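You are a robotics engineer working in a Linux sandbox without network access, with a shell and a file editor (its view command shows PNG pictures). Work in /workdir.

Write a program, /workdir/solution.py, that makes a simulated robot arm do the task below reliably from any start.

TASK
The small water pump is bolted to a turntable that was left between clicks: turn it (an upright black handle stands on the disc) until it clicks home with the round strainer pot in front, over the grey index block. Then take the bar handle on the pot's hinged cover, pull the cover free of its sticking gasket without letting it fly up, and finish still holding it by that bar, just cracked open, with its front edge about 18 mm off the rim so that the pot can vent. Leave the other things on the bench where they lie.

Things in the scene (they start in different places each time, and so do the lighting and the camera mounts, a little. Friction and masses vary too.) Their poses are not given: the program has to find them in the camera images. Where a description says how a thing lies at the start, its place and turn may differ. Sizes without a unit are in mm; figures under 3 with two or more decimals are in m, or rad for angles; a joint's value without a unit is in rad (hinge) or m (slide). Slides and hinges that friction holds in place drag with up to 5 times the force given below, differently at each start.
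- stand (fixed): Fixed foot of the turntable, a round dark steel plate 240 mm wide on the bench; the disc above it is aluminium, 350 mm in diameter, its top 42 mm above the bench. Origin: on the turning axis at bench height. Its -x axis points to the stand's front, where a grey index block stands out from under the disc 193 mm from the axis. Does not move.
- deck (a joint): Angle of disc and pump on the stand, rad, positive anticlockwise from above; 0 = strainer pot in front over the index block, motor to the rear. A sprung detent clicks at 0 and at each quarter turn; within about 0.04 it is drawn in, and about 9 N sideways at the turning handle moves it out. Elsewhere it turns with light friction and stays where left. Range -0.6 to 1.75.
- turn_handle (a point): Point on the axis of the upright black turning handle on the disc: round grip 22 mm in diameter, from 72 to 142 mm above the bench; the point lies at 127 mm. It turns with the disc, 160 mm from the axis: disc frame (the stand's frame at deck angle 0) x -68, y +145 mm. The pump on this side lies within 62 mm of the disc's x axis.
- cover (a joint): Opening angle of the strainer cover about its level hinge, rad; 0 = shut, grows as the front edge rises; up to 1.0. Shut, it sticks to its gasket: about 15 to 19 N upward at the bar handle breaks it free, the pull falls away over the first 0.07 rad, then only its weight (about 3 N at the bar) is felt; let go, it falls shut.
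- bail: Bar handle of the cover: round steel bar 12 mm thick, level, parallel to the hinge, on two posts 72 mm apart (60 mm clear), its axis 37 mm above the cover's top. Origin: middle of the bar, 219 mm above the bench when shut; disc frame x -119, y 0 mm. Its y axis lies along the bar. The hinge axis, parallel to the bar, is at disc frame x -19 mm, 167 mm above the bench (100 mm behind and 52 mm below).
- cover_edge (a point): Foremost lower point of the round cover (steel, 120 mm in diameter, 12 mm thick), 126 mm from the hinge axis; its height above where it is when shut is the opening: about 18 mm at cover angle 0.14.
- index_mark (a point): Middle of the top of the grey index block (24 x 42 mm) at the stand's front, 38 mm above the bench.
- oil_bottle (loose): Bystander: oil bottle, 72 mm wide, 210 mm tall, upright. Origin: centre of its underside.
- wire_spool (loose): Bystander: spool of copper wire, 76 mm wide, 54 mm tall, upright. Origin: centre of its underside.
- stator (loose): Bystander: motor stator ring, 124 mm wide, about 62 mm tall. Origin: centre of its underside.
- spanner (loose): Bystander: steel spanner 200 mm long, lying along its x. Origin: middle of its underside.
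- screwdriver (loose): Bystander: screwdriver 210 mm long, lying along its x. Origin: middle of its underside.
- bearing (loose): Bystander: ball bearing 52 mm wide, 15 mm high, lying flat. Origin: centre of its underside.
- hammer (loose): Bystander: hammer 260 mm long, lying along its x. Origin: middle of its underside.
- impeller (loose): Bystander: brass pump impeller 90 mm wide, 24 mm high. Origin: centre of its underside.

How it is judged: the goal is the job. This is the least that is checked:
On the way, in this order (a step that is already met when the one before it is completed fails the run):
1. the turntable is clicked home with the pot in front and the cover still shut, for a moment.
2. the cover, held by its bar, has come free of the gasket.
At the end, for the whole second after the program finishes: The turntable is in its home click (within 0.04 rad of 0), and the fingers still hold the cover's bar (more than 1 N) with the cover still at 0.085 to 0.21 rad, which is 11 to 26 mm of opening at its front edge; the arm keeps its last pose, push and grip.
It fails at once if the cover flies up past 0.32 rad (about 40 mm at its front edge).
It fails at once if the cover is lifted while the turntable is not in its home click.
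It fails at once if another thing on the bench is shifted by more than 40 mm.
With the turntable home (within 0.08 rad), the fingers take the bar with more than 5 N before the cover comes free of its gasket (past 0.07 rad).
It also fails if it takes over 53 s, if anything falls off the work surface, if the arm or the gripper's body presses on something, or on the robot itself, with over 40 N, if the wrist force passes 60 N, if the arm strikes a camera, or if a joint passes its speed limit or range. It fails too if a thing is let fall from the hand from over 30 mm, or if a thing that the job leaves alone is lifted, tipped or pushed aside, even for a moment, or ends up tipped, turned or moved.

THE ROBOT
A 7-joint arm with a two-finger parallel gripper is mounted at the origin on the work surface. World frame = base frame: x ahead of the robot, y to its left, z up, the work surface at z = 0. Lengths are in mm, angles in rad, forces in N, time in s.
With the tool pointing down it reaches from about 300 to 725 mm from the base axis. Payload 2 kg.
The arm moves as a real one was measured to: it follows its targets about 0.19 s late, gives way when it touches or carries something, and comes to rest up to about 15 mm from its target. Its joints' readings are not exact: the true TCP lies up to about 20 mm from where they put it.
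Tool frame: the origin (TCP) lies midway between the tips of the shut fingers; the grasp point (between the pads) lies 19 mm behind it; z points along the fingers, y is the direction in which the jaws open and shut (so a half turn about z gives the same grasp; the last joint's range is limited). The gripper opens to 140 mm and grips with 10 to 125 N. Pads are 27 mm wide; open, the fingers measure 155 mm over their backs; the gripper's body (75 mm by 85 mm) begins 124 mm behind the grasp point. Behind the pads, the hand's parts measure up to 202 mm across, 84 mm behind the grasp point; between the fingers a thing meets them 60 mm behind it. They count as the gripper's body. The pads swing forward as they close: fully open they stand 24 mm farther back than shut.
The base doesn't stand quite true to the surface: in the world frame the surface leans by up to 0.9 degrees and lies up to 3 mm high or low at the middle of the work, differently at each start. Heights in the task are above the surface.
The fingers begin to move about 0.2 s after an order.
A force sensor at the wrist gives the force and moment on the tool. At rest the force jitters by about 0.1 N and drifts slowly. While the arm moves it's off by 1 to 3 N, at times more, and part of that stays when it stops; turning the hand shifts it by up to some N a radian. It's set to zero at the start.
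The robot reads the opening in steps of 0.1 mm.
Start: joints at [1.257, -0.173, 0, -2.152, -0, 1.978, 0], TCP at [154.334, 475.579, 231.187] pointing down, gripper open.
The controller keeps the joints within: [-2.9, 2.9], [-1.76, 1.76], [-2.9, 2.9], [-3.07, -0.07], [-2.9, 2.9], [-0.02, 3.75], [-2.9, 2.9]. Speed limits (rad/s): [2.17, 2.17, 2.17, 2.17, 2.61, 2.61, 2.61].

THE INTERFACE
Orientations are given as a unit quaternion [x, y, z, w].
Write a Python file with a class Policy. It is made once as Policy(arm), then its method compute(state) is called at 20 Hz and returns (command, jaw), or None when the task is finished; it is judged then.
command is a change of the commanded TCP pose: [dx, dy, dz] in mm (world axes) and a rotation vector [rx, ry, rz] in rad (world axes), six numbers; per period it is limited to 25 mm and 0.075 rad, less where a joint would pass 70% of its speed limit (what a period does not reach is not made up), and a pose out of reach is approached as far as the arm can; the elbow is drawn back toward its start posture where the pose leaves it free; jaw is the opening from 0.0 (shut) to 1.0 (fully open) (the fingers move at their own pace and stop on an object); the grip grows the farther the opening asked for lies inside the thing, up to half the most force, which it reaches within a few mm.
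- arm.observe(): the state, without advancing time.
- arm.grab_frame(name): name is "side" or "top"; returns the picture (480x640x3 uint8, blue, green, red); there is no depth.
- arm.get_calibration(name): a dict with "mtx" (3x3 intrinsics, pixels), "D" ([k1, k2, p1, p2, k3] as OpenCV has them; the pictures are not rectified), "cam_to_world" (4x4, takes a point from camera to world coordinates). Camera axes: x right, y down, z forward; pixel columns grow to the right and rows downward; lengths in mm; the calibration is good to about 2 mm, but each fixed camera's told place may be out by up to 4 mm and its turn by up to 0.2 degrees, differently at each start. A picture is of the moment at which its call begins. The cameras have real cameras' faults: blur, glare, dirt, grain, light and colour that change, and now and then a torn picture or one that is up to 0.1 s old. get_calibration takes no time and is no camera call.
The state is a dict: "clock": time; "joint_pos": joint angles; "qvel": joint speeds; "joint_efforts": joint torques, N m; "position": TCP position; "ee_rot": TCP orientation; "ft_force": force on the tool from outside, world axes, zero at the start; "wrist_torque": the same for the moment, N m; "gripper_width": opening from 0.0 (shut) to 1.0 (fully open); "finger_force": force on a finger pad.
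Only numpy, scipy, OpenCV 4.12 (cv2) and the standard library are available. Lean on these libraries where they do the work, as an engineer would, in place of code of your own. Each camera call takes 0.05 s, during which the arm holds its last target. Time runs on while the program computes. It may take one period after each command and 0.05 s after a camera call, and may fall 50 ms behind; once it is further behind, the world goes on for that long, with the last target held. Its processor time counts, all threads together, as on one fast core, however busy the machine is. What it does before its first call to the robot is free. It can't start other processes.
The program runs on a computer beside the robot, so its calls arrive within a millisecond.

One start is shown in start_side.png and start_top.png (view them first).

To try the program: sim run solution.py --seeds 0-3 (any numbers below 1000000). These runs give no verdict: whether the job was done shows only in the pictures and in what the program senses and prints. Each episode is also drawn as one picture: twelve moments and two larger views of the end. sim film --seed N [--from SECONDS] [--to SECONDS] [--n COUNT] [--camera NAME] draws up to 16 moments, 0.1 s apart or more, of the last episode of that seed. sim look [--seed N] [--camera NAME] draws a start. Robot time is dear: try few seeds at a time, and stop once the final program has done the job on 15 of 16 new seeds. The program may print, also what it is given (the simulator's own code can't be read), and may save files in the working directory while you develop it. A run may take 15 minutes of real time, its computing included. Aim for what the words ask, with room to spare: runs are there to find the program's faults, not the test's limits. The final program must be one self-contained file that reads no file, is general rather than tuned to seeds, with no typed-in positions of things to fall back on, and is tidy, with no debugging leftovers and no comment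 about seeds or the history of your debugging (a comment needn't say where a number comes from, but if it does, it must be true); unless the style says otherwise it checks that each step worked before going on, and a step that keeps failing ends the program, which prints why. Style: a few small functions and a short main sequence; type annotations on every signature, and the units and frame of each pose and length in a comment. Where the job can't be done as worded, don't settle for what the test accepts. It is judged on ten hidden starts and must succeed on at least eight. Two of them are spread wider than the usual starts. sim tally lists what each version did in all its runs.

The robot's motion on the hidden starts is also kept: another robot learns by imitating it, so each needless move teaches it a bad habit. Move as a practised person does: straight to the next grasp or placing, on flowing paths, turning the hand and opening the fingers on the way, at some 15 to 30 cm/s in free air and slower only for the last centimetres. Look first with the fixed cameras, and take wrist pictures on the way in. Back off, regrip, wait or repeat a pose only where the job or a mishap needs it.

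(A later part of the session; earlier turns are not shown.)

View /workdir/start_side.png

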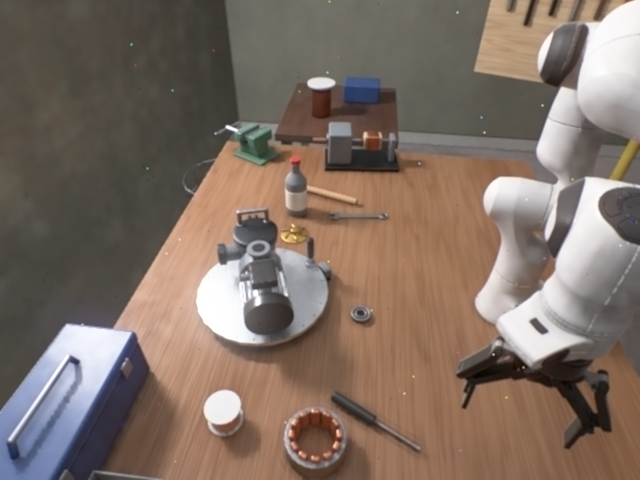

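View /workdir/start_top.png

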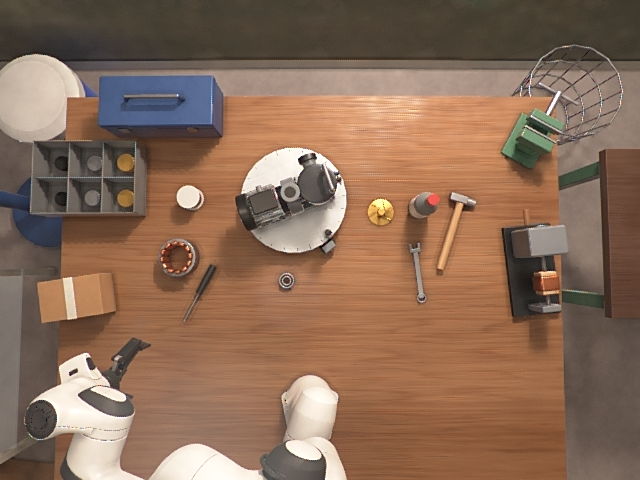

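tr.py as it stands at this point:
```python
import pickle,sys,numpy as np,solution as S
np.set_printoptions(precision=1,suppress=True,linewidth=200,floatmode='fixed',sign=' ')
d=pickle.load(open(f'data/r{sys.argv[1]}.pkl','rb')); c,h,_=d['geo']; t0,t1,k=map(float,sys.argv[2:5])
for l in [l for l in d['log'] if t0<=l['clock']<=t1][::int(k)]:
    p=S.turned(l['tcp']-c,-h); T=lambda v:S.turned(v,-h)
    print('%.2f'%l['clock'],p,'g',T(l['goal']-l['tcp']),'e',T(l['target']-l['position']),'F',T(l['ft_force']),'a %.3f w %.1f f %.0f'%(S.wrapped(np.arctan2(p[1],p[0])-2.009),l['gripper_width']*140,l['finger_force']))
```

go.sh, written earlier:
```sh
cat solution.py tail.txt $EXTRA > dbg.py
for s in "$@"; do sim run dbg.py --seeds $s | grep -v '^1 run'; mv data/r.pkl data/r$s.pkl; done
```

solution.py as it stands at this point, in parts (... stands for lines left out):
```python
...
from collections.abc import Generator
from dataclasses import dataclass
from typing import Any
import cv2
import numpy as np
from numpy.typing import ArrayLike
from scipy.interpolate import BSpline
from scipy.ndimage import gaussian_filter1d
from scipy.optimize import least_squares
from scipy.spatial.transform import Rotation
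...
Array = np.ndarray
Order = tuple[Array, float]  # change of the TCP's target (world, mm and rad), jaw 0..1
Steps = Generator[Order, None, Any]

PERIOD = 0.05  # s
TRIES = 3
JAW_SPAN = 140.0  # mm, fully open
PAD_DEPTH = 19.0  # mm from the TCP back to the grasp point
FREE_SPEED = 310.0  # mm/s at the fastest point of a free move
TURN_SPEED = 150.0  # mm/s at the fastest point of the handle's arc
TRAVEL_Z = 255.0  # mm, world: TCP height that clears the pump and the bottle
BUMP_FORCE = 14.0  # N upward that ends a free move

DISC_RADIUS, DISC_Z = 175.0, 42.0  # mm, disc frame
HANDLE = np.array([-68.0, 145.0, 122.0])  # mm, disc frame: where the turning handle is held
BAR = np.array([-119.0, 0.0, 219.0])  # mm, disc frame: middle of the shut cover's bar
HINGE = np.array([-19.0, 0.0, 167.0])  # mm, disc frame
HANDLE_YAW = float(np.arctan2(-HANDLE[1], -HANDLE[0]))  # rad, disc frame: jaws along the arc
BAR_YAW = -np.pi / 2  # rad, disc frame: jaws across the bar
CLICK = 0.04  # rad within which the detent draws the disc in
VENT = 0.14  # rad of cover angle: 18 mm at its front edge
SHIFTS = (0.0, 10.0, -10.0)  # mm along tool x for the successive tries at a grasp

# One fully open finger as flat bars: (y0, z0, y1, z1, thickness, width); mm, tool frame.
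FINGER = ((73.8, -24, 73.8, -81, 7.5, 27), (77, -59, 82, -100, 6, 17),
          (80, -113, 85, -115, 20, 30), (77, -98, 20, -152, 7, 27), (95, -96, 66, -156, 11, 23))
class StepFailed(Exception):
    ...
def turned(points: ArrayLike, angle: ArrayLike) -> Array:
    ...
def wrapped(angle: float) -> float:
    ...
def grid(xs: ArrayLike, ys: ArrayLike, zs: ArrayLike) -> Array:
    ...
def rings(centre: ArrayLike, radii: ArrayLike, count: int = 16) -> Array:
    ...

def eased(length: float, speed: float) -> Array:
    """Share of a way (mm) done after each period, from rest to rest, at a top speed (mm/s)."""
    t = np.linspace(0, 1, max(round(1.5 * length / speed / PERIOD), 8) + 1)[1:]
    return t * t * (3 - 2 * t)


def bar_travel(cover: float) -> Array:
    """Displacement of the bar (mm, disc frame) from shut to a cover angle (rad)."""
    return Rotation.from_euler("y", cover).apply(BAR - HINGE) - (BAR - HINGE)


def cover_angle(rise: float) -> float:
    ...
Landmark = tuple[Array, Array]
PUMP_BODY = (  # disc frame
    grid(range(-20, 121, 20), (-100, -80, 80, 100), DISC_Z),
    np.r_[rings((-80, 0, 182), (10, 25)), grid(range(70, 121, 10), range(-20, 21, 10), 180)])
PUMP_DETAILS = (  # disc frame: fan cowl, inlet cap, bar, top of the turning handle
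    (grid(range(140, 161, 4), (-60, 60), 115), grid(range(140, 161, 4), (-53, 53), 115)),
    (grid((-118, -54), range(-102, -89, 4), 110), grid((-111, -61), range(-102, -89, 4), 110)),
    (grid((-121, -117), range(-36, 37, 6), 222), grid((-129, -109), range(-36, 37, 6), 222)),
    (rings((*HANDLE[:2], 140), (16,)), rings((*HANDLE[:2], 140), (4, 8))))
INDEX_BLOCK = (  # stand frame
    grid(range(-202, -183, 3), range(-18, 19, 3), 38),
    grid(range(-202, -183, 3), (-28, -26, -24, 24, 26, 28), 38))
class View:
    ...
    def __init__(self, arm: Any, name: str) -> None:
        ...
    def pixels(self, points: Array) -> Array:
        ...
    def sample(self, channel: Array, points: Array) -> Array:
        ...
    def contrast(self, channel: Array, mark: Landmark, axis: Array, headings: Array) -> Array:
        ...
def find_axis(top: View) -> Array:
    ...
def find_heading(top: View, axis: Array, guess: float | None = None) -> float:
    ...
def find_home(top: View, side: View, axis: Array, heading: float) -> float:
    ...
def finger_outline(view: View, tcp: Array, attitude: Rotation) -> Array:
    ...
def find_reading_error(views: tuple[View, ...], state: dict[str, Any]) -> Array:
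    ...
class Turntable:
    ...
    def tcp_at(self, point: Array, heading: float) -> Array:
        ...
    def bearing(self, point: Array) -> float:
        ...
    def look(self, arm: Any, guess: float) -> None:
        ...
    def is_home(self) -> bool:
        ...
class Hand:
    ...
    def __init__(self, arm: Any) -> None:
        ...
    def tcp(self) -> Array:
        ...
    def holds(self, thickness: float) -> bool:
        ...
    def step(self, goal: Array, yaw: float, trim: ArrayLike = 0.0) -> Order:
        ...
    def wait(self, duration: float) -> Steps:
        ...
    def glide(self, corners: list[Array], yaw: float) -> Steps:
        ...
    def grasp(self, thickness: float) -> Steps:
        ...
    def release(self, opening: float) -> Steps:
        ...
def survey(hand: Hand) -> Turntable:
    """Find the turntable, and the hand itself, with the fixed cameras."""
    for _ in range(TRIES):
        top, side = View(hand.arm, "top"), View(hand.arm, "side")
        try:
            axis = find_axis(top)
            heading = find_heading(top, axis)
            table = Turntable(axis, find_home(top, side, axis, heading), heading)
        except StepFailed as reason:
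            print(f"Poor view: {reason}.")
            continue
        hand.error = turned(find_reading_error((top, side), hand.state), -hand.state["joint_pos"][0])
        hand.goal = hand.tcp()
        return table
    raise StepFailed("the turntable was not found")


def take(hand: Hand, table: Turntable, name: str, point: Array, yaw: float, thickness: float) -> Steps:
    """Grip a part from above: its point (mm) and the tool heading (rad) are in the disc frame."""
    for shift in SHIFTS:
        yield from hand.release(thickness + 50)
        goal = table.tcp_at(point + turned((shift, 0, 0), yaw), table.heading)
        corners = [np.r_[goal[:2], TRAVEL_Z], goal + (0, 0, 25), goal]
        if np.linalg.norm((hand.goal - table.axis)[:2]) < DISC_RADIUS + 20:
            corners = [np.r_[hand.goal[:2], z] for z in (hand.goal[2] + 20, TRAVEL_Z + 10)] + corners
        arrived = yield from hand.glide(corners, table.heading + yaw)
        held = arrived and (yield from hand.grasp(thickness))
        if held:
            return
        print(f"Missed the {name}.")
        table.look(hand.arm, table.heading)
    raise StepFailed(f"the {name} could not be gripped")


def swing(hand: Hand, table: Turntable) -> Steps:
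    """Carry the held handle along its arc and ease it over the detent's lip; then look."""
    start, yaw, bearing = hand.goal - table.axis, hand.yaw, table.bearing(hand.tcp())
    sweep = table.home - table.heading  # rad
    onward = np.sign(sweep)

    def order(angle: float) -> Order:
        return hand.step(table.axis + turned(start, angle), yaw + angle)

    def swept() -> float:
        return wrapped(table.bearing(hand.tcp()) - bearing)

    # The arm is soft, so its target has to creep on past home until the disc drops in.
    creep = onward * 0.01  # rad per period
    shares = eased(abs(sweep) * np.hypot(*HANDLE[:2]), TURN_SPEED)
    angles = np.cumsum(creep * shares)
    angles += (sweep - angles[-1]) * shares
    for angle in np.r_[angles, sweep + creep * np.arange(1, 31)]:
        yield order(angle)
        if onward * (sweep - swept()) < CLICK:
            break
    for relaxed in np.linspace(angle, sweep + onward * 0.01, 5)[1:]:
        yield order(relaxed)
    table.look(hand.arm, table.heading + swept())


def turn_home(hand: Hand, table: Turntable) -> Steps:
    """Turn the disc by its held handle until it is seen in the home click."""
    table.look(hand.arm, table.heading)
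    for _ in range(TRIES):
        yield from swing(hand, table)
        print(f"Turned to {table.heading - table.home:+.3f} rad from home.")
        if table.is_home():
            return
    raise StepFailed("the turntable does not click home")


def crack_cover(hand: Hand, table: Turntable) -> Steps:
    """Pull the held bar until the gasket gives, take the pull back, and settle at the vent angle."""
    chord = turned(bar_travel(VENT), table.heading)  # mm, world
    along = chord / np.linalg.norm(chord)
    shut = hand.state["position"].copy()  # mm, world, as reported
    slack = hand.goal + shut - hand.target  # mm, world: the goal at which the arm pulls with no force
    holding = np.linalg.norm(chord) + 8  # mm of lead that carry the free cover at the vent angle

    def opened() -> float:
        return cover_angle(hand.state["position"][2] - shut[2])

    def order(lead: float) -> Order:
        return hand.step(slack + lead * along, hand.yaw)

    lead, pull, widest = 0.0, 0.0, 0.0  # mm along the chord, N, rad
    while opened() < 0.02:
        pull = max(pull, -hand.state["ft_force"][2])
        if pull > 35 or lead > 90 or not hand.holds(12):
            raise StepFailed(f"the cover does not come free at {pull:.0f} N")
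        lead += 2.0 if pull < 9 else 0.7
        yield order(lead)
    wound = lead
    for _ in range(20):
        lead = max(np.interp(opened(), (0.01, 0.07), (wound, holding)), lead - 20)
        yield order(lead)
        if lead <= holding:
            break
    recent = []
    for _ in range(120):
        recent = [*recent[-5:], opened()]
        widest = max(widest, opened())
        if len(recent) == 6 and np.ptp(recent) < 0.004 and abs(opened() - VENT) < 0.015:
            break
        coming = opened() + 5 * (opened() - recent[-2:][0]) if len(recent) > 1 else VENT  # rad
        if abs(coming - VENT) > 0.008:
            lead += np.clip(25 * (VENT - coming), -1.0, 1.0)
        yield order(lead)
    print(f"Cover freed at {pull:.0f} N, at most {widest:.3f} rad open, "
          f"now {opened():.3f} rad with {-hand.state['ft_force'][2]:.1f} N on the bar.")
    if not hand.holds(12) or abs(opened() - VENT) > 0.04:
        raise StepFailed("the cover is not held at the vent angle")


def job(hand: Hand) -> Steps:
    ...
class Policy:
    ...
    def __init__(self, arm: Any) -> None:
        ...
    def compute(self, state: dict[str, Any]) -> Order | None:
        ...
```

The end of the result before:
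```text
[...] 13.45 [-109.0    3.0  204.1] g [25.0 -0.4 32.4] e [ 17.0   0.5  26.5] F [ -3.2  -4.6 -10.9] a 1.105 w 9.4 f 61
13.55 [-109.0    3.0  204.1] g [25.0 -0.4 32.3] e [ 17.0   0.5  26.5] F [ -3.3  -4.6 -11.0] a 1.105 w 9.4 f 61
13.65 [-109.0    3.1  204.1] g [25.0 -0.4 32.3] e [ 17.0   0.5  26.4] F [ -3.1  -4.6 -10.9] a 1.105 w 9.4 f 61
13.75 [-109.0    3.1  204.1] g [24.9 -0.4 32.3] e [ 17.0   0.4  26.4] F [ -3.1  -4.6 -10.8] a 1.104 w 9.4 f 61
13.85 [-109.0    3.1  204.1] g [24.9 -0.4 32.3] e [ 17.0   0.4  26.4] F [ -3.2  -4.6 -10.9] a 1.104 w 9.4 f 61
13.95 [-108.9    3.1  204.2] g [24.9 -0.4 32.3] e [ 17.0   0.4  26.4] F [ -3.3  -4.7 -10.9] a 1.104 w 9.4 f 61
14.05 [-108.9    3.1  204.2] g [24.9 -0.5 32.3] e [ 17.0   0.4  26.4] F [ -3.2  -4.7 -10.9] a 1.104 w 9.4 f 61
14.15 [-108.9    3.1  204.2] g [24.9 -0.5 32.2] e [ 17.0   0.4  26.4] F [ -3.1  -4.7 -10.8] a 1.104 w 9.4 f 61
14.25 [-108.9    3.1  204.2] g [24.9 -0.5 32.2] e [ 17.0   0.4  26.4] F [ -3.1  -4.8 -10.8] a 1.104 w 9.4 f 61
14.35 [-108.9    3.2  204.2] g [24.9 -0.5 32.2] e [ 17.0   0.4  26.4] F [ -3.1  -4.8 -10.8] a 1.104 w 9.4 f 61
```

```bash
cd /workdir; cat > chk.py <<'E'
import pickle,sys,numpy as np,cv2,solution as S
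class A:
    def __init__(s,cal,fr): s.c=cal; s.f=iter(fr)
    def get_calibration(s,n): return s.c[n]
    def grab_frame(s,n): return next(s.f)
out=[]
for k in sys.argv[1:]:
    d=pickle.load(open(f'data/r{k}.pkl','rb')); c,h,hd=d['geo']; f=[x[2] for x in d['fr'] if x[1]=='side']
    v0,v1=S.View(A(d['cal'],f[-6:-3]),'side'),S.View(A(d['cal'],f[-3:]),'side')
    top=S.View(A(d['cal'],[x[2] for x in d['fr'][-3:]]),'top')
    P=np.r_[S.grid(np.arange(-129,-108,1.5),38,np.arange(176,228,1.5))]
    W=lambda t:c+S.turned(S.Rotation.from_euler('y',t).apply(P-S.HINGE)+S.HINGE,hd)
    a=v0.sample(v0.light,W(0)[None])[0]; T=np.arange(0,.3,.003); sc=[np.corrcoef(a,v1.sample(v1.light,W(t)[None])[0])[0,1] for t in T]
    L=[l for l in d['log'] if l['clock']>=d['tc']]; z=[S.cover_angle(l['position'][2]-L[0]['position'][2]) for l in L]
    print(k,'cover by camera %.3f (ncc %.2f) by joints %.3f max %.3f last-second range %.3f; deck %.3f; grip %.0f'%(T[np.argmax(sc)],max(sc),z[-1],max(z),np.ptp(z[-20:]),S.find_heading(top,c,h)-h,L[-1]['finger_force']))
    o=v0.pixels(c+S.turned([-100,0,195],hd))-[45,36]
    for fs in(f[-6:-3],f[-3:]): out.append(cv2.warpAffine(np.mean(fs,0).astype('u1'),np.array([[5,0,-5*o[0]],[0,5,-5*o[1]]]),(450,360),flags=cv2.INTER_CUBIC))
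out+=[0*out[0]]*(-len(out)%4)
cv2.imwrite('m.png',np.vstack([np.hstack(out[i:i+4]) for i in range(0,len(out),4)]))
E
python3 chk.py 0 6; python3 tr.py 0 5.8 7.2 1
```

View /workdir/m.png

View /workdir/pics/film_19_6.png

```text
0 cover by camera 0.126 (ncc 0.97) by joints 0.139 max 0.139 last-second range 0.000; deck 0.006; grip 61
6 cover by camera 0.123 (ncc 0.96) by joints 0.132 max 0.132 last-second range 0.001; deck 0.004; grip 61
5.80 [-98.3 127.9 105.3] g [25.1 14.6 -2.3] e [23.2 19.8 -4.2] F [ 3.6 -7.8  1.6] a 0.217 w 20.1 f 61
5.85 [-93.7 131.5 105.4] g [23.0 12.2 -2.4] e [21.1 17.4 -4.3] F [ 3.4 -8.7  1.1] a 0.181 w 20.1 f 61
5.90 [-89.2 134.7 105.4] g [20.3  9.9 -2.4] e [18.4 15.1 -4.4] F [  3.2 -10.1   3.6] a 0.147 w 20.1 f 61
5.95 [-85.1 137.4 105.5] g [17.6  7.8 -2.5] e [15.7 13.1 -4.4] F [ 4.1 -8.7  2.5] a 0.116 w 20.1 f 61
6.00 [-81.3 139.7 105.6] g [15.3  6.2 -2.6] e [13.4 11.5 -4.5] F [ 3.4 -7.9  2.2] a 0.089 w 20.1 f 61
6.05 [-78.0 141.6 105.6] g [13.5  5.0 -2.6] e [11.6 10.2 -4.6] F [ 1.7 -9.6  4.3] a 0.065 w 20.1 f 61
6.10 [-77.0 142.2 105.7] g [13.9  5.1 -2.7] e [12.0 10.3 -4.6] F [ -1.6 -11.5   3.7] a 0.058 w 20.1 f 62
6.15 [-76.7 142.3 105.6] g [15.1  5.6 -2.6] e [13.2 10.8 -4.6] F [ -2.9 -12.6   2.8] a 0.056 w 20.1 f 62
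6.20 [-75.7 142.9 105.6] g [15.6  5.6 -2.6] e [13.7 10.8 -4.6] F [ -2.2 -11.9   2.2] a 0.049 w 20.1 f 62
6.25 [-74.1 143.8 105.7] g [12.1  3.9 -2.7] e [10.2  9.2 -4.6] F [ -0.7 -10.9   1.0] a 0.037 w 20.1 f 62
6.30 [-71.9 144.9 105.7] g [ 8.2  2.0 -2.7] e [ 6.2  7.3 -4.6] F [  1.0 -10.1   0.3] a 0.023 w 20.1 f 61
6.35 [-69.3 146.2 105.7] g [ 3.7 -0.1 -2.7] e [ 1.8  5.1 -4.6] F [ 3.3 -8.5  0.5] a 0.005 w 20.1 f 61
6.40 [-66.5 147.6 105.7] g [-0.9 -2.3 -2.7] e [-2.8  2.9 -4.7] F [ 5.3 -7.2  0.1] a -0.015 w 20.1 f 61
6.45 [-64.7 148.5 105.8] g [-2.7 -3.2 -2.8] e [-4.6  2.0 -4.7] F [ 0.5 -9.7  5.0] a -0.027 w 20.1 f 62
6.65 [-64.9 148.6 105.7] g [-2.5 -3.3 -2.7] e [-4.4  2.0 -4.6] F [  1.2 -10.2   5.1] a -0.026 w 20.1 f 62
6.70 [-64.9 148.6 105.7] g [-2.5 -3.3 -2.7] e [-4.4  2.0 -4.6] F [  1.2 -10.2   5.3] a -0.026 w 20.1 f 62
6.75 [-64.9 148.6 105.7] g [-2.5 -3.3 -2.7] e [-4.4  1.9 -4.6] F [  1.3 -10.3   5.3] a -0.026 w 20.1 f 62
6.80 [-64.9 148.6 105.7] g [-2.5 -3.3 -1.7] e [-4.7  1.5 -4.0] F [  1.2 -10.5   5.3] a -0.026 w 20.1 f 62
6.85 [-65.3 148.8 104.9] g [-2.1 -3.6  1.9] e [-4.6  0.9 -0.6] F [ 3.8 -6.8  0.5] a -0.025 w 30.1 f 0
6.90 [-66.0 149.4 103.9] g [-1.4 -4.1  7.4] e [-4.0 -0.2  4.8] F [ 2.9 -7.0  0.6] a -0.022 w 42.6 f 0
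6.95 [-66.8 150.2 103.1] g [-0.6 -4.9 14.1] e [-3.3 -1.5 11.6] F [ 2.6 -7.0 -0.2] a -0.020 w 55.1 f 0
7.00 [-67.3 150.9 102.9] g [-0.1 -5.6 21.9] e [-2.8 -2.9 19.4] F [ 2.6 -6.9 -0.3] a -0.019 w 61.7 f 0
7.05 [-67.4 151.5 103.2] g [-0.0 -6.2 30.5] e [-2.7 -4.3 28.1] F [ 2.8 -7.2 -0.3] a -0.020 w 62.0 f 0
7.10 [-67.0 152.0 104.1] g [-0.4 -6.7 39.7] e [-3.2 -5.6 37.3] F [ 2.9 -6.6 -0.5] a -0.023 w 62.0 f 0
7.15 [-66.7 152.1 106.3] g [-0.7 -6.9 48.6] e [-3.5 -6.5 46.4] F [ 3.0 -6.3 -0.6] a -0.025 w 62.0 f 0
7.20 [-66.6 151.9 110.3] g [-0.8 -6.6 56.7] e [-3.7 -7.1 54.6] F [ 2.6 -7.1 -1.4] a -0.025 w 62.0 f 0
```

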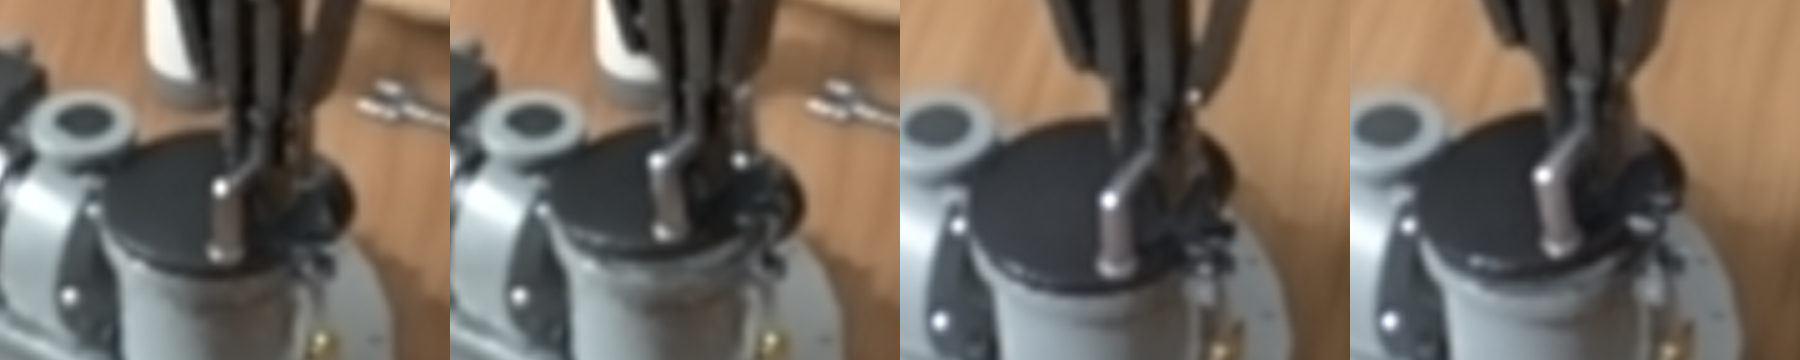

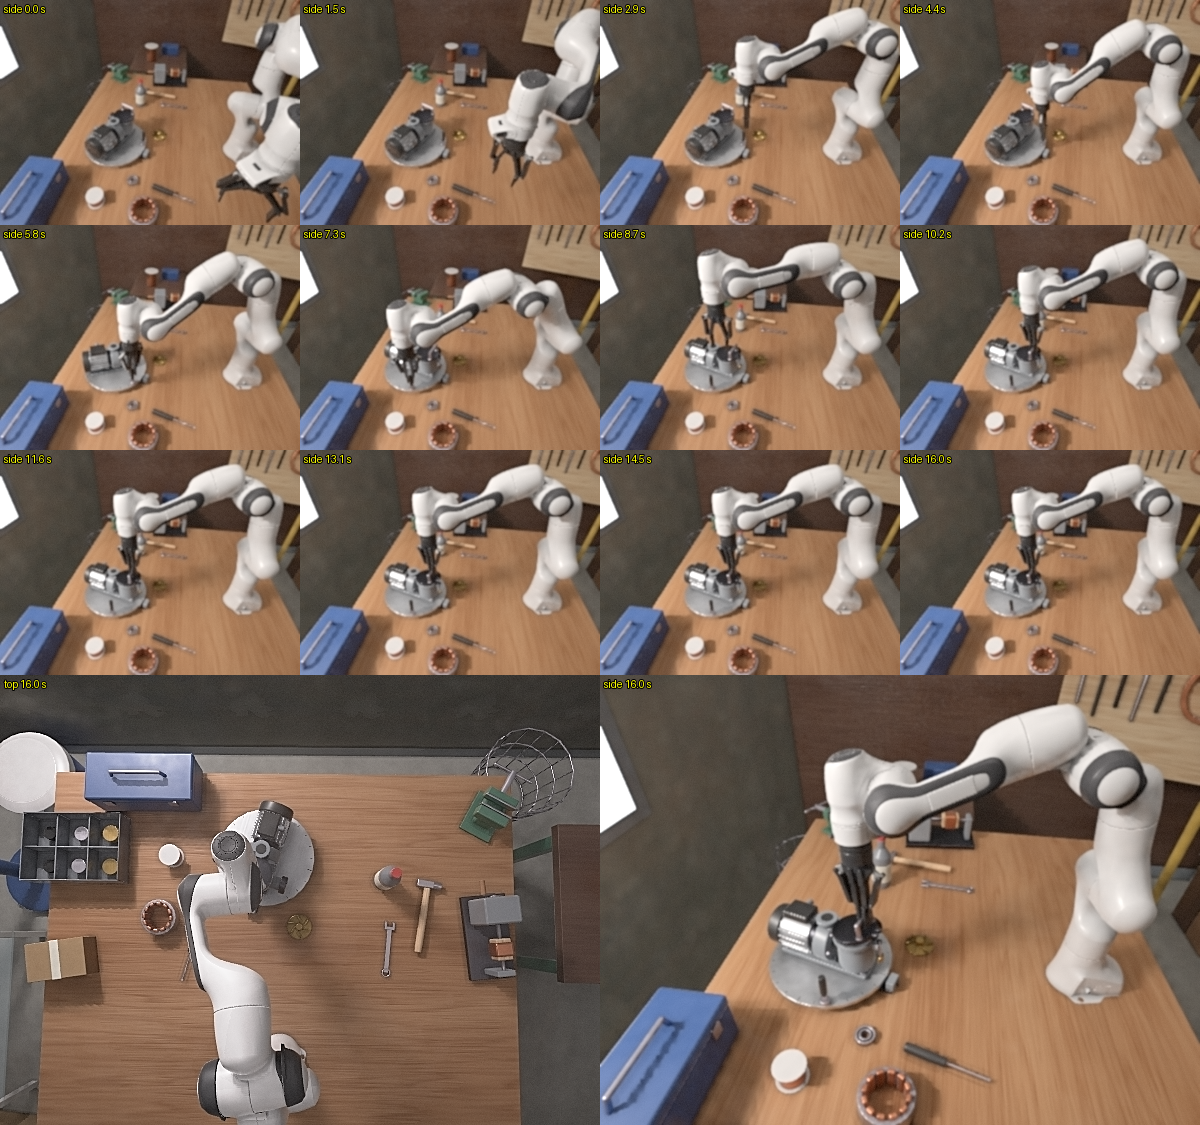

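```bash
cd /workdir; python3 - <<'E'
s=open('solution.py').read()
def rep(a,b):
    global s
    assert s.count(a)==1,a; s=s.replace(a,b)
def between(a,b,new):
    global s
    i,j=s.index(a),s.index(b); s=s[:i]+new+s[j:]
between('def eased','def bar_travel','''def eased(length: float, top_speed: float) -> Array:
    """Share of a way (mm) done after each period: a brisk start, a top speed (mm/s), a gentle stop."""
    marks = np.linspace(0, length, 401)
    way = (marks[1:] + marks[:-1]) / 2
    speed = (top_speed ** -4 + (2 * SPEED_UP * way) ** -2 + (2 * SLOW_DOWN * (length - way)) ** -2) ** -0.25
    times = np.r_[0, np.cumsum(np.diff(marks) / speed)]
    return np.interp(np.linspace(0, times[-1], int(times[-1] / PERIOD) + 2)[1:], times, marks / length)


''')
rep('''FREE_SPEED = 310.0  # mm/s at the fastest point of a free move
TURN_SPEED = 150.0  # mm/s at the fastest point of the handle's arc
''','''FREE_SPEED = 290.0  # mm/s
TURN_SPEED = 150.0  # mm/s along the handle's arc
SPEED_UP, SLOW_DOWN = 700.0, 200.0  # mm/s^2
''')
rep("CLICK = 0.04  # rad within which the detent draws the disc in","CLICK = 0.05  # rad: nearer home than this, the disc is past the detent's lip")
rep("SHIFTS =","PAD_GIVE = 1.0  # mm that the hand rises more than the bar, which rolls between the pads\nSHIFTS =")
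rep("shares = eased(abs(sweep) * np.hypot(*HANDLE[:2]), TURN_SPEED)","shares = eased(max(abs(sweep), CLICK) * np.hypot(*HANDLE[:2]), TURN_SPEED)")
rep("swept()) < CLICK:","swept()) < CLICK / 2:")
rep('''        if held:
            return
        print(f"Missed the {name}.")
        table.look(hand.arm, table.heading)
''','''        table.look(hand.arm, table.heading)
        if held:
            return
        print(f"Missed the {name}.")
''')
rep('''    table.look(hand.arm, table.heading)
    for _ in range(TRIES):
        yield from swing''','''    for _ in range(TRIES):
        yield from swing''')
between('def crack_cover','class Policy','''class Cover:
    """The cover, held by its bar. The arm pulls like a spring: by how far its target leads."""

    def __init__(self, hand: Hand, table: Turntable) -> None:
        self.hand = hand
        chord = turned(bar_travel(VENT), table.heading)  # mm, world
        self.along = chord / np.linalg.norm(chord)
        self.carrying = np.linalg.norm(chord) + 14  # mm of lead that about hold the free cover ajar
        self.shut = np.array(hand.state["position"])  # mm, world: reported TCP with the cover shut
        self.slack = hand.goal + self.shut - hand.target  # mm, world: the goal that gives no pull
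        self.lead = 0.0  # mm along the chord

    def angle(self, give: float = PAD_GIVE) -> float:
        """Opening (rad) by the hand's rise, less the pads' give (mm)."""
        return cover_angle(self.hand.state["position"][2] - self.shut[2] - give)

    def pull(self, lead: float) -> Order:
        """Order that sets the lead (mm along the chord)."""
        self.lead = max(lead, self.lead - 20)
        return self.hand.step(self.slack + self.lead * self.along, self.hand.yaw)


def break_seal(hand: Hand, cover: Cover) -> Steps:
    """Build up the pull until the gasket gives, and take it back as the cover rises."""
    force = 0.0  # N, the most so far
    while cover.angle(give=0) < 0.02:
        force = max(force, -hand.state["ft_force"][2])
        if force > 35 or cover.lead > 90:
            raise StepFailed(f"the cover does not come free at {force:.0f} N")
        yield cover.pull(cover.lead + (2.0 if force < 9 else 0.7))
    wound = cover.lead
    for _ in range(20):
        yield cover.pull(np.interp(cover.angle(give=0), (0.01, 0.07), (wound, min(wound, cover.carrying))))
        if cover.lead <= cover.carrying:
            break
    if not hand.holds(BAR_THICKNESS):
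        raise StepFailed("the bar slipped from the fingers")
    print(f"The gasket gave at {force:.0f} N.")


def hold_ajar(hand: Hand, cover: Cover) -> Steps:
    """Bring the free cover to rest at the vent angle."""
    angles = [cover.angle()]  # rad
    yield cover.pull(cover.lead)
    for _ in range(120):
        angles.append(cover.angle())
        if len(angles) > 5 and np.ptp(angles[-5:]) < 0.003 and abs(angles[-1] - VENT) < 0.012:
            break
        short = VENT - angles[-1] - 5 * (angles[-1] - angles[-2])  # rad, once the arm's lag has run out
        yield cover.pull(cover.lead + (np.clip(35 * short, -1, 1) if abs(short) > 0.005 else 0))
    if not hand.holds(BAR_THICKNESS) or abs(angles[-1] - VENT) > 0.04:
        raise StepFailed(f"the cover is not held ajar (hand at {angles[-1]:.3f} rad)")
    print(f"Holding the cover at {angles[-1]:.3f} rad; it opened to at most {max(angles):.3f} rad.")


def job(hand: Hand) -> Steps:
    """The main sequence."""
    table = survey(hand)
    print(f"The turntable stands {table.heading - table.home:+.2f} rad from home.")
    for _ in range(TRIES):
        yield from take(hand, table, "turning handle", HANDLE, HANDLE_YAW, HANDLE_THICKNESS)
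        yield from turn_home(hand, table)
        yield from take(hand, table, "cover's bar", BAR, BAR_YAW, BAR_THICKNESS)
        if table.is_home():
            break
        print("The turntable has left its click.")
    else:
        raise StepFailed("the turntable does not stay home")
    cover = Cover(hand, table)
    yield from break_seal(hand, cover)
    yield from hold_ajar(hand, cover)


''')
rep("HANDLE_YAW =","HANDLE_THICKNESS, BAR_THICKNESS = 22.0, 12.0  # mm\nHANDLE_YAW =")
open('solution.py','w').write(s)
s=open('tail.txt').read()
rep('''_cc=crack_cover
def crack_cover(h,t):
    h''','''_cc=break_seal
def break_seal(h,cv):
    t=h.arm.table; h'''); rep("_cc(h,t)","_cc(h,cv)")
open('tail.txt','w').write(s)
E
bash go.sh 7 9 11 14 8; python3 chk.py 7 9 11 14 8; python3 tr.py 7 6.5 14 2
```

```text
seed 7: ran (16.2 s)
  peaks (forces smoothed over 0.04 s; joint_speed as a share of its limit): {'wrist_N': 15.59, 'joint_speed': 0.4}
  printed:
    The turntable stands +0.83 rad from home.
      look t=3.95 seen-guess -0.006
      look t=6.15 seen-guess -0.006
    Turned to -0.023 rad from home.
      look t=10.15 seen-guess 0.004
      bar grasp miss (disc) [-0.6 -0.2 -0.5] err [-8.   5.3 -9. ] [655. 128.   0.] -0.4
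    The gasket gave at 15 N.
    Holding the cover at 0.130 rad; it opened to at most 0.130 rad.
seed 7 drawn, picture: /workdir/pics/film_20_7.png
seed 9: ran (16.45 s, 0.05 s of it while the program computed)
  peaks (forces smoothed over 0.04 s; joint_speed as a share of its limit): {'wrist_N': 17.08, 'joint_speed': 0.34}
  printed:
    The turntable stands +0.62 rad from home.
      look t=4.80 seen-guess -0.014
      look t=6.80 seen-guess 0.038
    Turned to -0.006 rad from home.
      look t=10.15 seen-guess 0.020
      bar grasp miss (disc) [ 0.3 -2.5 -0.6] err [-0.5  1.4 -6. ] [ 701. -132.    0.] 0.37
    The gasket gave at 16 N.
    Holding the cover at 0.138 rad; it opened to at most 0.138 rad.
seed 9 drawn, picture: /workdir/pics/film_21_9.png
seed 11: ran (16.65 s)
  peaks (forces smoothed over 0.04 s; joint_speed as a share of its limit): {'wrist_N': 14.6, 'joint_speed': 0.35}
  printed:
    The turntable stands +1.12 rad from home.
      look t=4.25 seen-guess 0.002
      look t=6.70 seen-guess 0.030
    Turned to -0.003 rad from home.
      look t=10.65 seen-guess 0.008
      bar grasp miss (disc) [ 4.8  0.2 -0.4] err [-8.5  2.  -6. ] [685.  44.   0.] -0.34
    The gasket gave at 14 N.
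    Holding the cover at 0.131 rad; it opened to at most 0.131 rad.
seed 11 drawn, picture: /workdir/pics/film_22_11.png
seed 14: ran (16.6 s, 0.05 s of it while the program computed)
  peaks (forces smoothed over 0.04 s; joint_speed as a share of its limit): {'wrist_N': 17.43, 'joint_speed': 0.41}
  printed:
    The turntable stands +1.18 rad from home.
      look t=4.50 seen-guess -0.006
      look t=7.00 seen-guess 0.048
    Turned to +0.004 rad from home.
      look t=10.15 seen-guess 0.010
      bar grasp miss (disc) [ 1.9  0.  -0.3] err [-4.2  3.4 -4.5] [655. 101.   0.] 0.69
    The gasket gave at 16 N.
    Holding the cover at 0.141 rad; it opened to at most 0.141 rad.
seed 14 drawn, picture: /workdir/pics/film_23_14.png
seed 8: ran (16.2 s)
  peaks (forces smoothed over 0.04 s; joint_speed as a share of its limit): {'wrist_N': 14.67, 'joint_speed': 0.36}
  printed:
    The turntable stands +0.92 rad from home.
      look t=3.95 seen-guess -0.002
      look t=6.20 seen-guess 0.028
    Turned to -0.006 rad from home.
      look t=9.85 seen-guess 0.010
      bar grasp miss (disc) [ 3.5  0.1 -0.8] err [-5.7  2.9  0. ] [616. 185.   0.] 0.42
    The gasket gave at 14 N.
    Holding the cover at 0.139 rad; it opened to at most 0.139 rad.
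seed 8 drawn, picture: /workdir/pics/film_24_8.png
7 cover by camera 0.129 (ncc 0.89) by joints 0.141 max 0.141 last-second range 0.001; deck -0.018; grip 63
9 cover by camera 0.135 (ncc 0.93) by joints 0.148 max 0.149 last-second range 0.001; deck 0.010; grip 63
11 cover by camera 0.132 (ncc 0.87) by joints 0.143 max 0.143 last-second range 0.001; deck 0.010; grip 62
14 cover by camera 0.162 (ncc 0.82) by joints 0.152 max 0.152 last-second range 0.000; deck 0.006; grip 62
8 cover by camera 0.138 (ncc 0.95) by joints 0.150 max 0.150 last-second range 0.000; deck 0.004; grip 61
6.50 [-65.2 148.3 107.8] g [-2.2 -3.0 -3.4] e [-6.3  2.8 -5.8] F [-2.9 -8.2  5.2] a -0.024 w 19.9 f 63
6.60 [-67.1 149.6 105.4] g [-0.3 -4.3  6.8] e [-4.6  0.6  3.8] F [-0.8 -2.7  0.1] a -0.016 w 42.2 f 0
6.70 [-69.7 151.5 104.1] g [ 2.3 -6.2 22.3] e [-1.6 -2.6 19.3] F [-1.6 -2.4 -0.6] a -0.007 w 61.7 f 0
6.80 [-70.2 152.8 105.3] g [ 2.8 -7.5 40.1] e [-0.4 -5.7 37.3] F [-1.7 -2.8 -0.7] a -0.007 w 62.0 f 0
6.90 [-69.1 153.0 111.7] g [ 1.7 -7.8 55.5] e [-1.0 -7.8 52.8] F [-1.3 -2.2 -1.6] a -0.014 w 62.0 f 0
7.00 [-68.5 151.7 126.5] g [ 1.1 -6.4 63.9] e [-1.4 -8.1 61.4] F [-1.1 -2.4 -1.4] a -0.014 w 62.0 f 0
7.10 [-68.2 149.9 148.4] g [ 0.2 -6.2 65.3] e [-2.1 -9.0 62.8] F [-2.0 -1.9 -0.2] a -0.011 w 62.0 f 0
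7.20 [-68.5 147.8 174.2] g [ -2.3 -11.8  61.1] e [ -4.4 -15.2  58.7] F [-1.2 -2.9  0.3] a -0.004 w 62.0 f 0
7.30 [-69.3 145.1 200.3] g [ -6.9 -24.3  50.8] e [ -8.9 -27.8  48.5] F [-0.7 -1.9  1.6] a 0.008 w 62.0 f 0
7.40 [-70.5 140.1 223.5] g [-12.8 -38.6  35.1] e [-14.8 -42.2  32.8] F [-1.1 -1.6 -0.5] a 0.028 w 62.0 f 0
7.50 [-71.4 131.4 242.2] g [-19.0 -49.7  18.1] e [-21.1 -53.4  15.8] F [-2.2 -1.6  0.8] a 0.060 w 62.0 f 0
7.60 [-72.4 118.3 254.8] g [-24.8 -55.3   4.4] e [-27.1 -59.2   1.7] F [-1.0  0.1  1.9] a 0.111 w 62.0 f 0
7.70 [-77.8  98.4 260.0] g [-25.7 -52.9  -2.8] e [-28.2 -57.0  -6.2] F [-0.7 -1.1  0.5] a 0.231 w 62.0 f 0
7.80 [-84.9  77.2 260.6] g [-24.4 -47.6  -6.0] e [-27.1 -51.8 -10.1] F [-1.4 -1.8  0.8] a 0.395 w 62.0 f 0
7.90 [-91.4  57.9 258.4] g [-23.0 -42.6  -7.5] e [-26.0 -46.9 -12.0] F [-1.4 -1.7  0.1] a 0.568 w 62.0 f 0
8.00 [-98.4  40.3 254.4] g [-20.0 -36.1 -10.4] e [-23.4 -40.5 -14.9] F [-1.8 -2.7  1.4] a 0.744 w 62.0 f 0
8.10 [-105.5   24.6  249.6] g [-13.5 -21.8 -17.3] e [-17.4 -26.3 -21.6] F [-2.3 -2.1  0.3] a 0.903 w 62.0 f 0
8.20 [-111.8   12.1  243.3] g [ -7.2  -9.3 -21.2] e [-11.9 -14.0 -25.4] F [-2.0 -2.5 -0.1] a 1.025 w 62.0 f 0
8.30 [-116.5    4.9  234.4] g [ -2.4  -2.1 -20.6] e [ -7.6  -6.5 -24.7] F [-1.9 -2.8  0.1] a 1.091 w 62.0 f 0
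8.40 [-119.9    1.9  223.4] g [  0.9   0.9 -15.9] e [ -4.0  -2.9 -19.9] F [-2.4 -2.4 -0.5] a 1.117 w 62.0 f 0
8.50 [-122.2    1.0  212.7] g [ 3.2  1.8 -9.7] e [ -1.0  -1.4 -13.2] F [-2.0 -1.9 -0.5] a 1.125 w 62.0 f 0
8.60 [-124.2    0.7  204.9] g [ 5.3  2.0 -4.3] e [ 2.2 -0.6 -7.1] F [-2.0 -1.7  0.0] a 1.127 w 62.0 f 0
8.70 [-125.4    0.7  200.5] g [ 6.4  2.0 -0.5] e [ 4.7 -0.1 -2.9] F [-1.6 -2.0 -0.8] a 1.127 w 62.0 f 0
8.80 [-125.5    0.7  198.9] g [ 6.5  2.1  1.1] e [ 6.1  0.4 -1.1] F [-1.9 -2.0 -0.4] a 1.127 w 62.0 f 0
8.90 [-124.8    0.6  199.0] g [ 5.9  2.2  1.0] e [ 6.6  0.9 -1.0] F [-1.7 -2.0 -0.1] a 1.128 w 62.0 f 0
9.00 [-124.2    0.3  199.0] g [ 5.2  2.4  1.0] e [ 7.0  1.7 -0.8] F [-1.7 -1.7 -0.0] a 1.130 w 62.0 f 0
9.10 [-123.7    0.1  199.1] g [ 4.7  2.7  0.9] e [ 7.5  2.5 -0.7] F [-1.6 -1.9 -0.3] a 1.132 w 62.0 f 0
9.20 [-123.4    0.0  199.1] g [ 4.4  2.7  0.9] e [ 8.1  3.1 -0.5] F [-1.7 -1.8 -0.1] a 1.132 w 62.0 f 0
9.30 [-123.2    0.0  199.1] g [ 4.2  2.7  0.9] e [ 8.8  3.7 -0.3] F [-1.8 -2.0  0.0] a 1.132 w 62.0 f 0
9.40 [-123.1    0.1  199.1] g [ 4.1  2.6  0.9] e [ 9.4  4.2 -0.1] F [-1.9 -2.0 -0.1] a 1.131 w 62.0 f 0
9.50 [-122.8    0.4  199.1] g [ 3.8  2.4  0.9] e [ 9.9  4.5 -0.0] F [-1.9 -2.3  0.0] a 1.130 w 62.0 f 0
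9.60 [-122.1    0.9  199.3] g [ 3.1  1.9  0.7] e [ 9.6  4.2 -0.1] F [-2.1 -1.7  0.1] a 1.125 w 62.0 f 0
9.70 [-121.3    1.5  199.5] g [ 2.3  1.3  0.5] e [ 8.8  3.6 -0.3] F [-1.8 -1.9  0.1] a 1.120 w 62.0 f 0
9.80 [-120.5    2.0  199.5] g [ 1.6  0.8  0.5] e [ 8.0  3.1 -0.3] F [-1.8 -2.1 -0.1] a 1.116 w 62.0 f 0
9.90 [-120.2    2.3  199.4] g [ 1.2  0.5  0.6] e [ 7.7  2.9 -0.2] F [-1.6 -2.0 -0.1] a 1.114 w 39.7 f 0
10.00 [-120.0    2.4  199.3] g [ 1.1  0.4  0.7] e [ 7.5  2.8 -0.1] F [-1.8 -1.9 -0.0] a 1.113 w 14.7 f 0
10.10 [-119.6    2.6  199.6] g [ 0.6  0.2  0.4] e [ 7.0  2.6 -0.3] F [-5.2 -4.9  4.2] a 1.111 w 9.0 f 65
10.50 [-119.6    2.6  199.5] g [-4.3 -2.5  4.2] e [ 2.1 -0.0  3.4] F [-5.3 -5.0  4.0] a 1.111 w 9.0 f 65
10.60 [-119.6    2.7  199.6] g [-2.2 -2.6  7.6] e [ 4.2 -0.1  6.8] F [-4.5 -4.9  2.0] a 1.110 w 9.0 f 65
10.70 [-119.6    2.6  199.6] g [-0.2 -2.6 10.9] e [ 6.3 -0.1 10.1] F [-4.5 -4.3  0.7] a 1.110 w 9.0 f 65
10.80 [-119.5    2.6  199.7] g [ 1.9 -2.7 14.3] e [ 8.3 -0.1 13.5] F [-4.7 -3.6 -0.8] a 1.111 w 9.0 f 64
10.90 [-119.5    2.6  199.8] g [ 3.9 -2.7 17.6] e [10.4 -0.1 16.8] F [-4.3 -2.5 -3.9] a 1.111 w 9.0 f 64
11.00 [-119.5    2.6  199.9] g [ 6.0 -2.7 20.9] e [12.4 -0.1 20.1] F [-3.9 -1.5 -7.0] a 1.111 w 9.0 f 64
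11.10 [-119.4    2.3  199.9] g [ 8.1 -2.5 24.3] e [ 14.5   0.1  23.5] F [-4.2 -1.4 -8.9] a 1.113 w 9.0 f 63
11.20 [-119.4    1.9  200.0] g [ 8.8 -2.1 25.4] e [ 15.2   0.5  24.6] F [ -4.9  -1.5 -10.2] a 1.116 w 9.0 f 63
11.30 [-119.4    1.8  200.0] g [ 9.5 -2.0 26.6] e [ 15.9   0.6  25.8] F [ -5.2  -1.7 -10.8] a 1.117 w 9.0 f 63
11.40 [-119.4    1.8  200.0] g [10.2 -2.0 27.8] e [ 16.7   0.7  27.0] F [ -5.5  -1.6 -11.5] a 1.118 w 9.0 f 63
11.50 [-119.4    1.7  200.0] g [11.0 -1.9 29.0] e [ 17.4   0.7  28.2] F [ -5.6  -1.7 -12.1] a 1.118 w 9.0 f 63
11.60 [-119.4    1.7  200.0] g [11.7 -1.9 30.1] e [ 18.1   0.7  29.3] F [ -5.8  -1.8 -12.6] a 1.118 w 9.0 f 63
11.70 [-119.4    1.7  200.1] g [12.4 -1.9 31.3] e [ 18.8   0.8  30.5] F [ -6.1  -1.6 -13.1] a 1.118 w 9.0 f 63
11.80 [-119.4    1.7  200.1] g [13.2 -1.9 32.5] e [ 19.6   0.8  31.7] F [ -6.3  -1.7 -13.8] a 1.118 w 9.0 f 63
11.90 [-119.4    1.7  200.1] g [13.9 -1.9 33.7] e [ 20.3   0.8  32.9] F [ -6.8  -1.3 -14.4] a 1.119 w 9.0 f 63
12.00 [-119.4    1.7  200.2] g [14.6 -1.9 34.8] e [ 21.0   0.8  34.0] F [ -6.8  -1.5 -14.8] a 1.119 w 9.0 f 63
12.10 [-119.1    1.6  200.8] g [15.1 -1.9 35.4] e [ 21.5   0.8  34.6] F [ -6.7  -1.8 -13.8] a 1.119 w 9.0 f 63
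12.20 [-117.9    1.6  203.3] g [10.9 -1.8 28.1] e [ 17.3   1.0  27.3] F [ -6.0  -2.3 -10.6] a 1.119 w 9.0 f 64
12.30 [-115.4    1.5  207.8] g [ 5.0 -1.6 18.0] e [ 11.4   1.2  17.2] F [-5.1 -2.7 -8.0] a 1.120 w 9.0 f 64
12.40 [-114.7    1.6  209.0] g [ 4.8 -1.7 17.6] e [ 11.2   1.1  16.8] F [-4.5 -3.9 -6.9] a 1.119 w 9.0 f 64
12.50 [-114.7    1.6  209.0] g [ 5.8 -1.8 19.3] e [ 12.2   1.1  18.5] F [-4.7 -3.8 -6.8] a 1.119 w 9.0 f 64
12.60 [-114.7    1.6  209.0] g [ 6.9 -1.8 21.0] e [ 13.2   1.1  20.2] F [-4.9 -3.5 -6.9] a 1.119 w 9.0 f 64
12.70 [-114.7    1.6  209.0] g [ 7.9 -1.8 22.7] e [ 14.3   1.1  21.9] F [-5.3 -3.3 -6.7] a 1.119 w 9.0 f 64
12.80 [-114.7    1.5  209.0] g [ 8.9 -1.8 24.4] e [ 15.3   1.1  23.6] F [-5.3 -3.0 -7.1] a 1.119 w 9.0 f 64
12.90 [-114.6    1.5  209.1] g [ 9.9 -1.8 26.0] e [ 16.3   1.1  25.2] F [-5.2 -2.4 -8.7] a 1.119 w 9.0 f 64
13.00 [-114.6    1.5  209.1] g [10.9 -1.8 27.7] e [ 17.3   1.1  26.9] F [-4.9 -2.0 -9.9] a 1.119 w 9.0 f 64
13.10 [-114.4    1.5  209.6] g [11.8 -1.8 28.9] e [ 18.1   1.1  28.2] F [ -4.7  -1.8 -10.7] a 1.119 w 9.0 f 64
13.20 [-113.8    1.5  210.5] g [11.8 -1.8 29.1] e [ 18.2   1.1  28.3] F [ -4.5  -1.6 -11.1] a 1.120 w 9.0 f 64
13.30 [-113.1    1.5  211.6] g [11.0 -1.8 27.7] e [ 17.3   1.2  26.9] F [ -4.2  -1.5 -11.4] a 1.120 w 9.0 f 63
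13.40 [-112.4    1.4  212.7] g [ 9.8 -1.7 25.8] e [ 16.2   1.2  25.0] F [ -4.6  -2.0 -11.0] a 1.120 w 9.0 f 63
13.50 [-112.2    1.4  213.0] g [ 9.8 -1.7 25.8] e [ 16.1   1.2  25.0] F [ -4.6  -1.8 -10.2] a 1.120 w 9.0 f 63
13.60 [-112.2    1.4  213.0] g [10.2 -1.8 26.4] e [ 16.5   1.2  25.6] F [ -4.6  -2.0 -10.3] a 1.120 w 9.0 f 63
13.70 [-112.2    1.4  213.0] g [10.2 -1.8 26.4] e [ 16.5   1.2  25.6] F [ -4.6  -1.7 -10.9] a 1.120 w 9.0 f 63
13.80 [-112.2    1.4  213.0] g [10.2 -1.8 26.4] e [ 16.5   1.2  25.6] F [ -4.6  -1.8 -10.8] a 1.120 w 9.0 f 63
13.90 [-112.2    1.4  213.0] g [10.2 -1.8 26.4] e [ 16.5   1.2  25.6] F [ -4.7  -1.9 -10.8] a 1.120 w 9.0 f 63
14.00 [-112.2    1.5  213.1] g [10.2 -1.8 26.4] e [ 16.5   1.2  25.6] F [ -4.7  -1.9 -10.8] a 1.120 w 9.0 f 63
```

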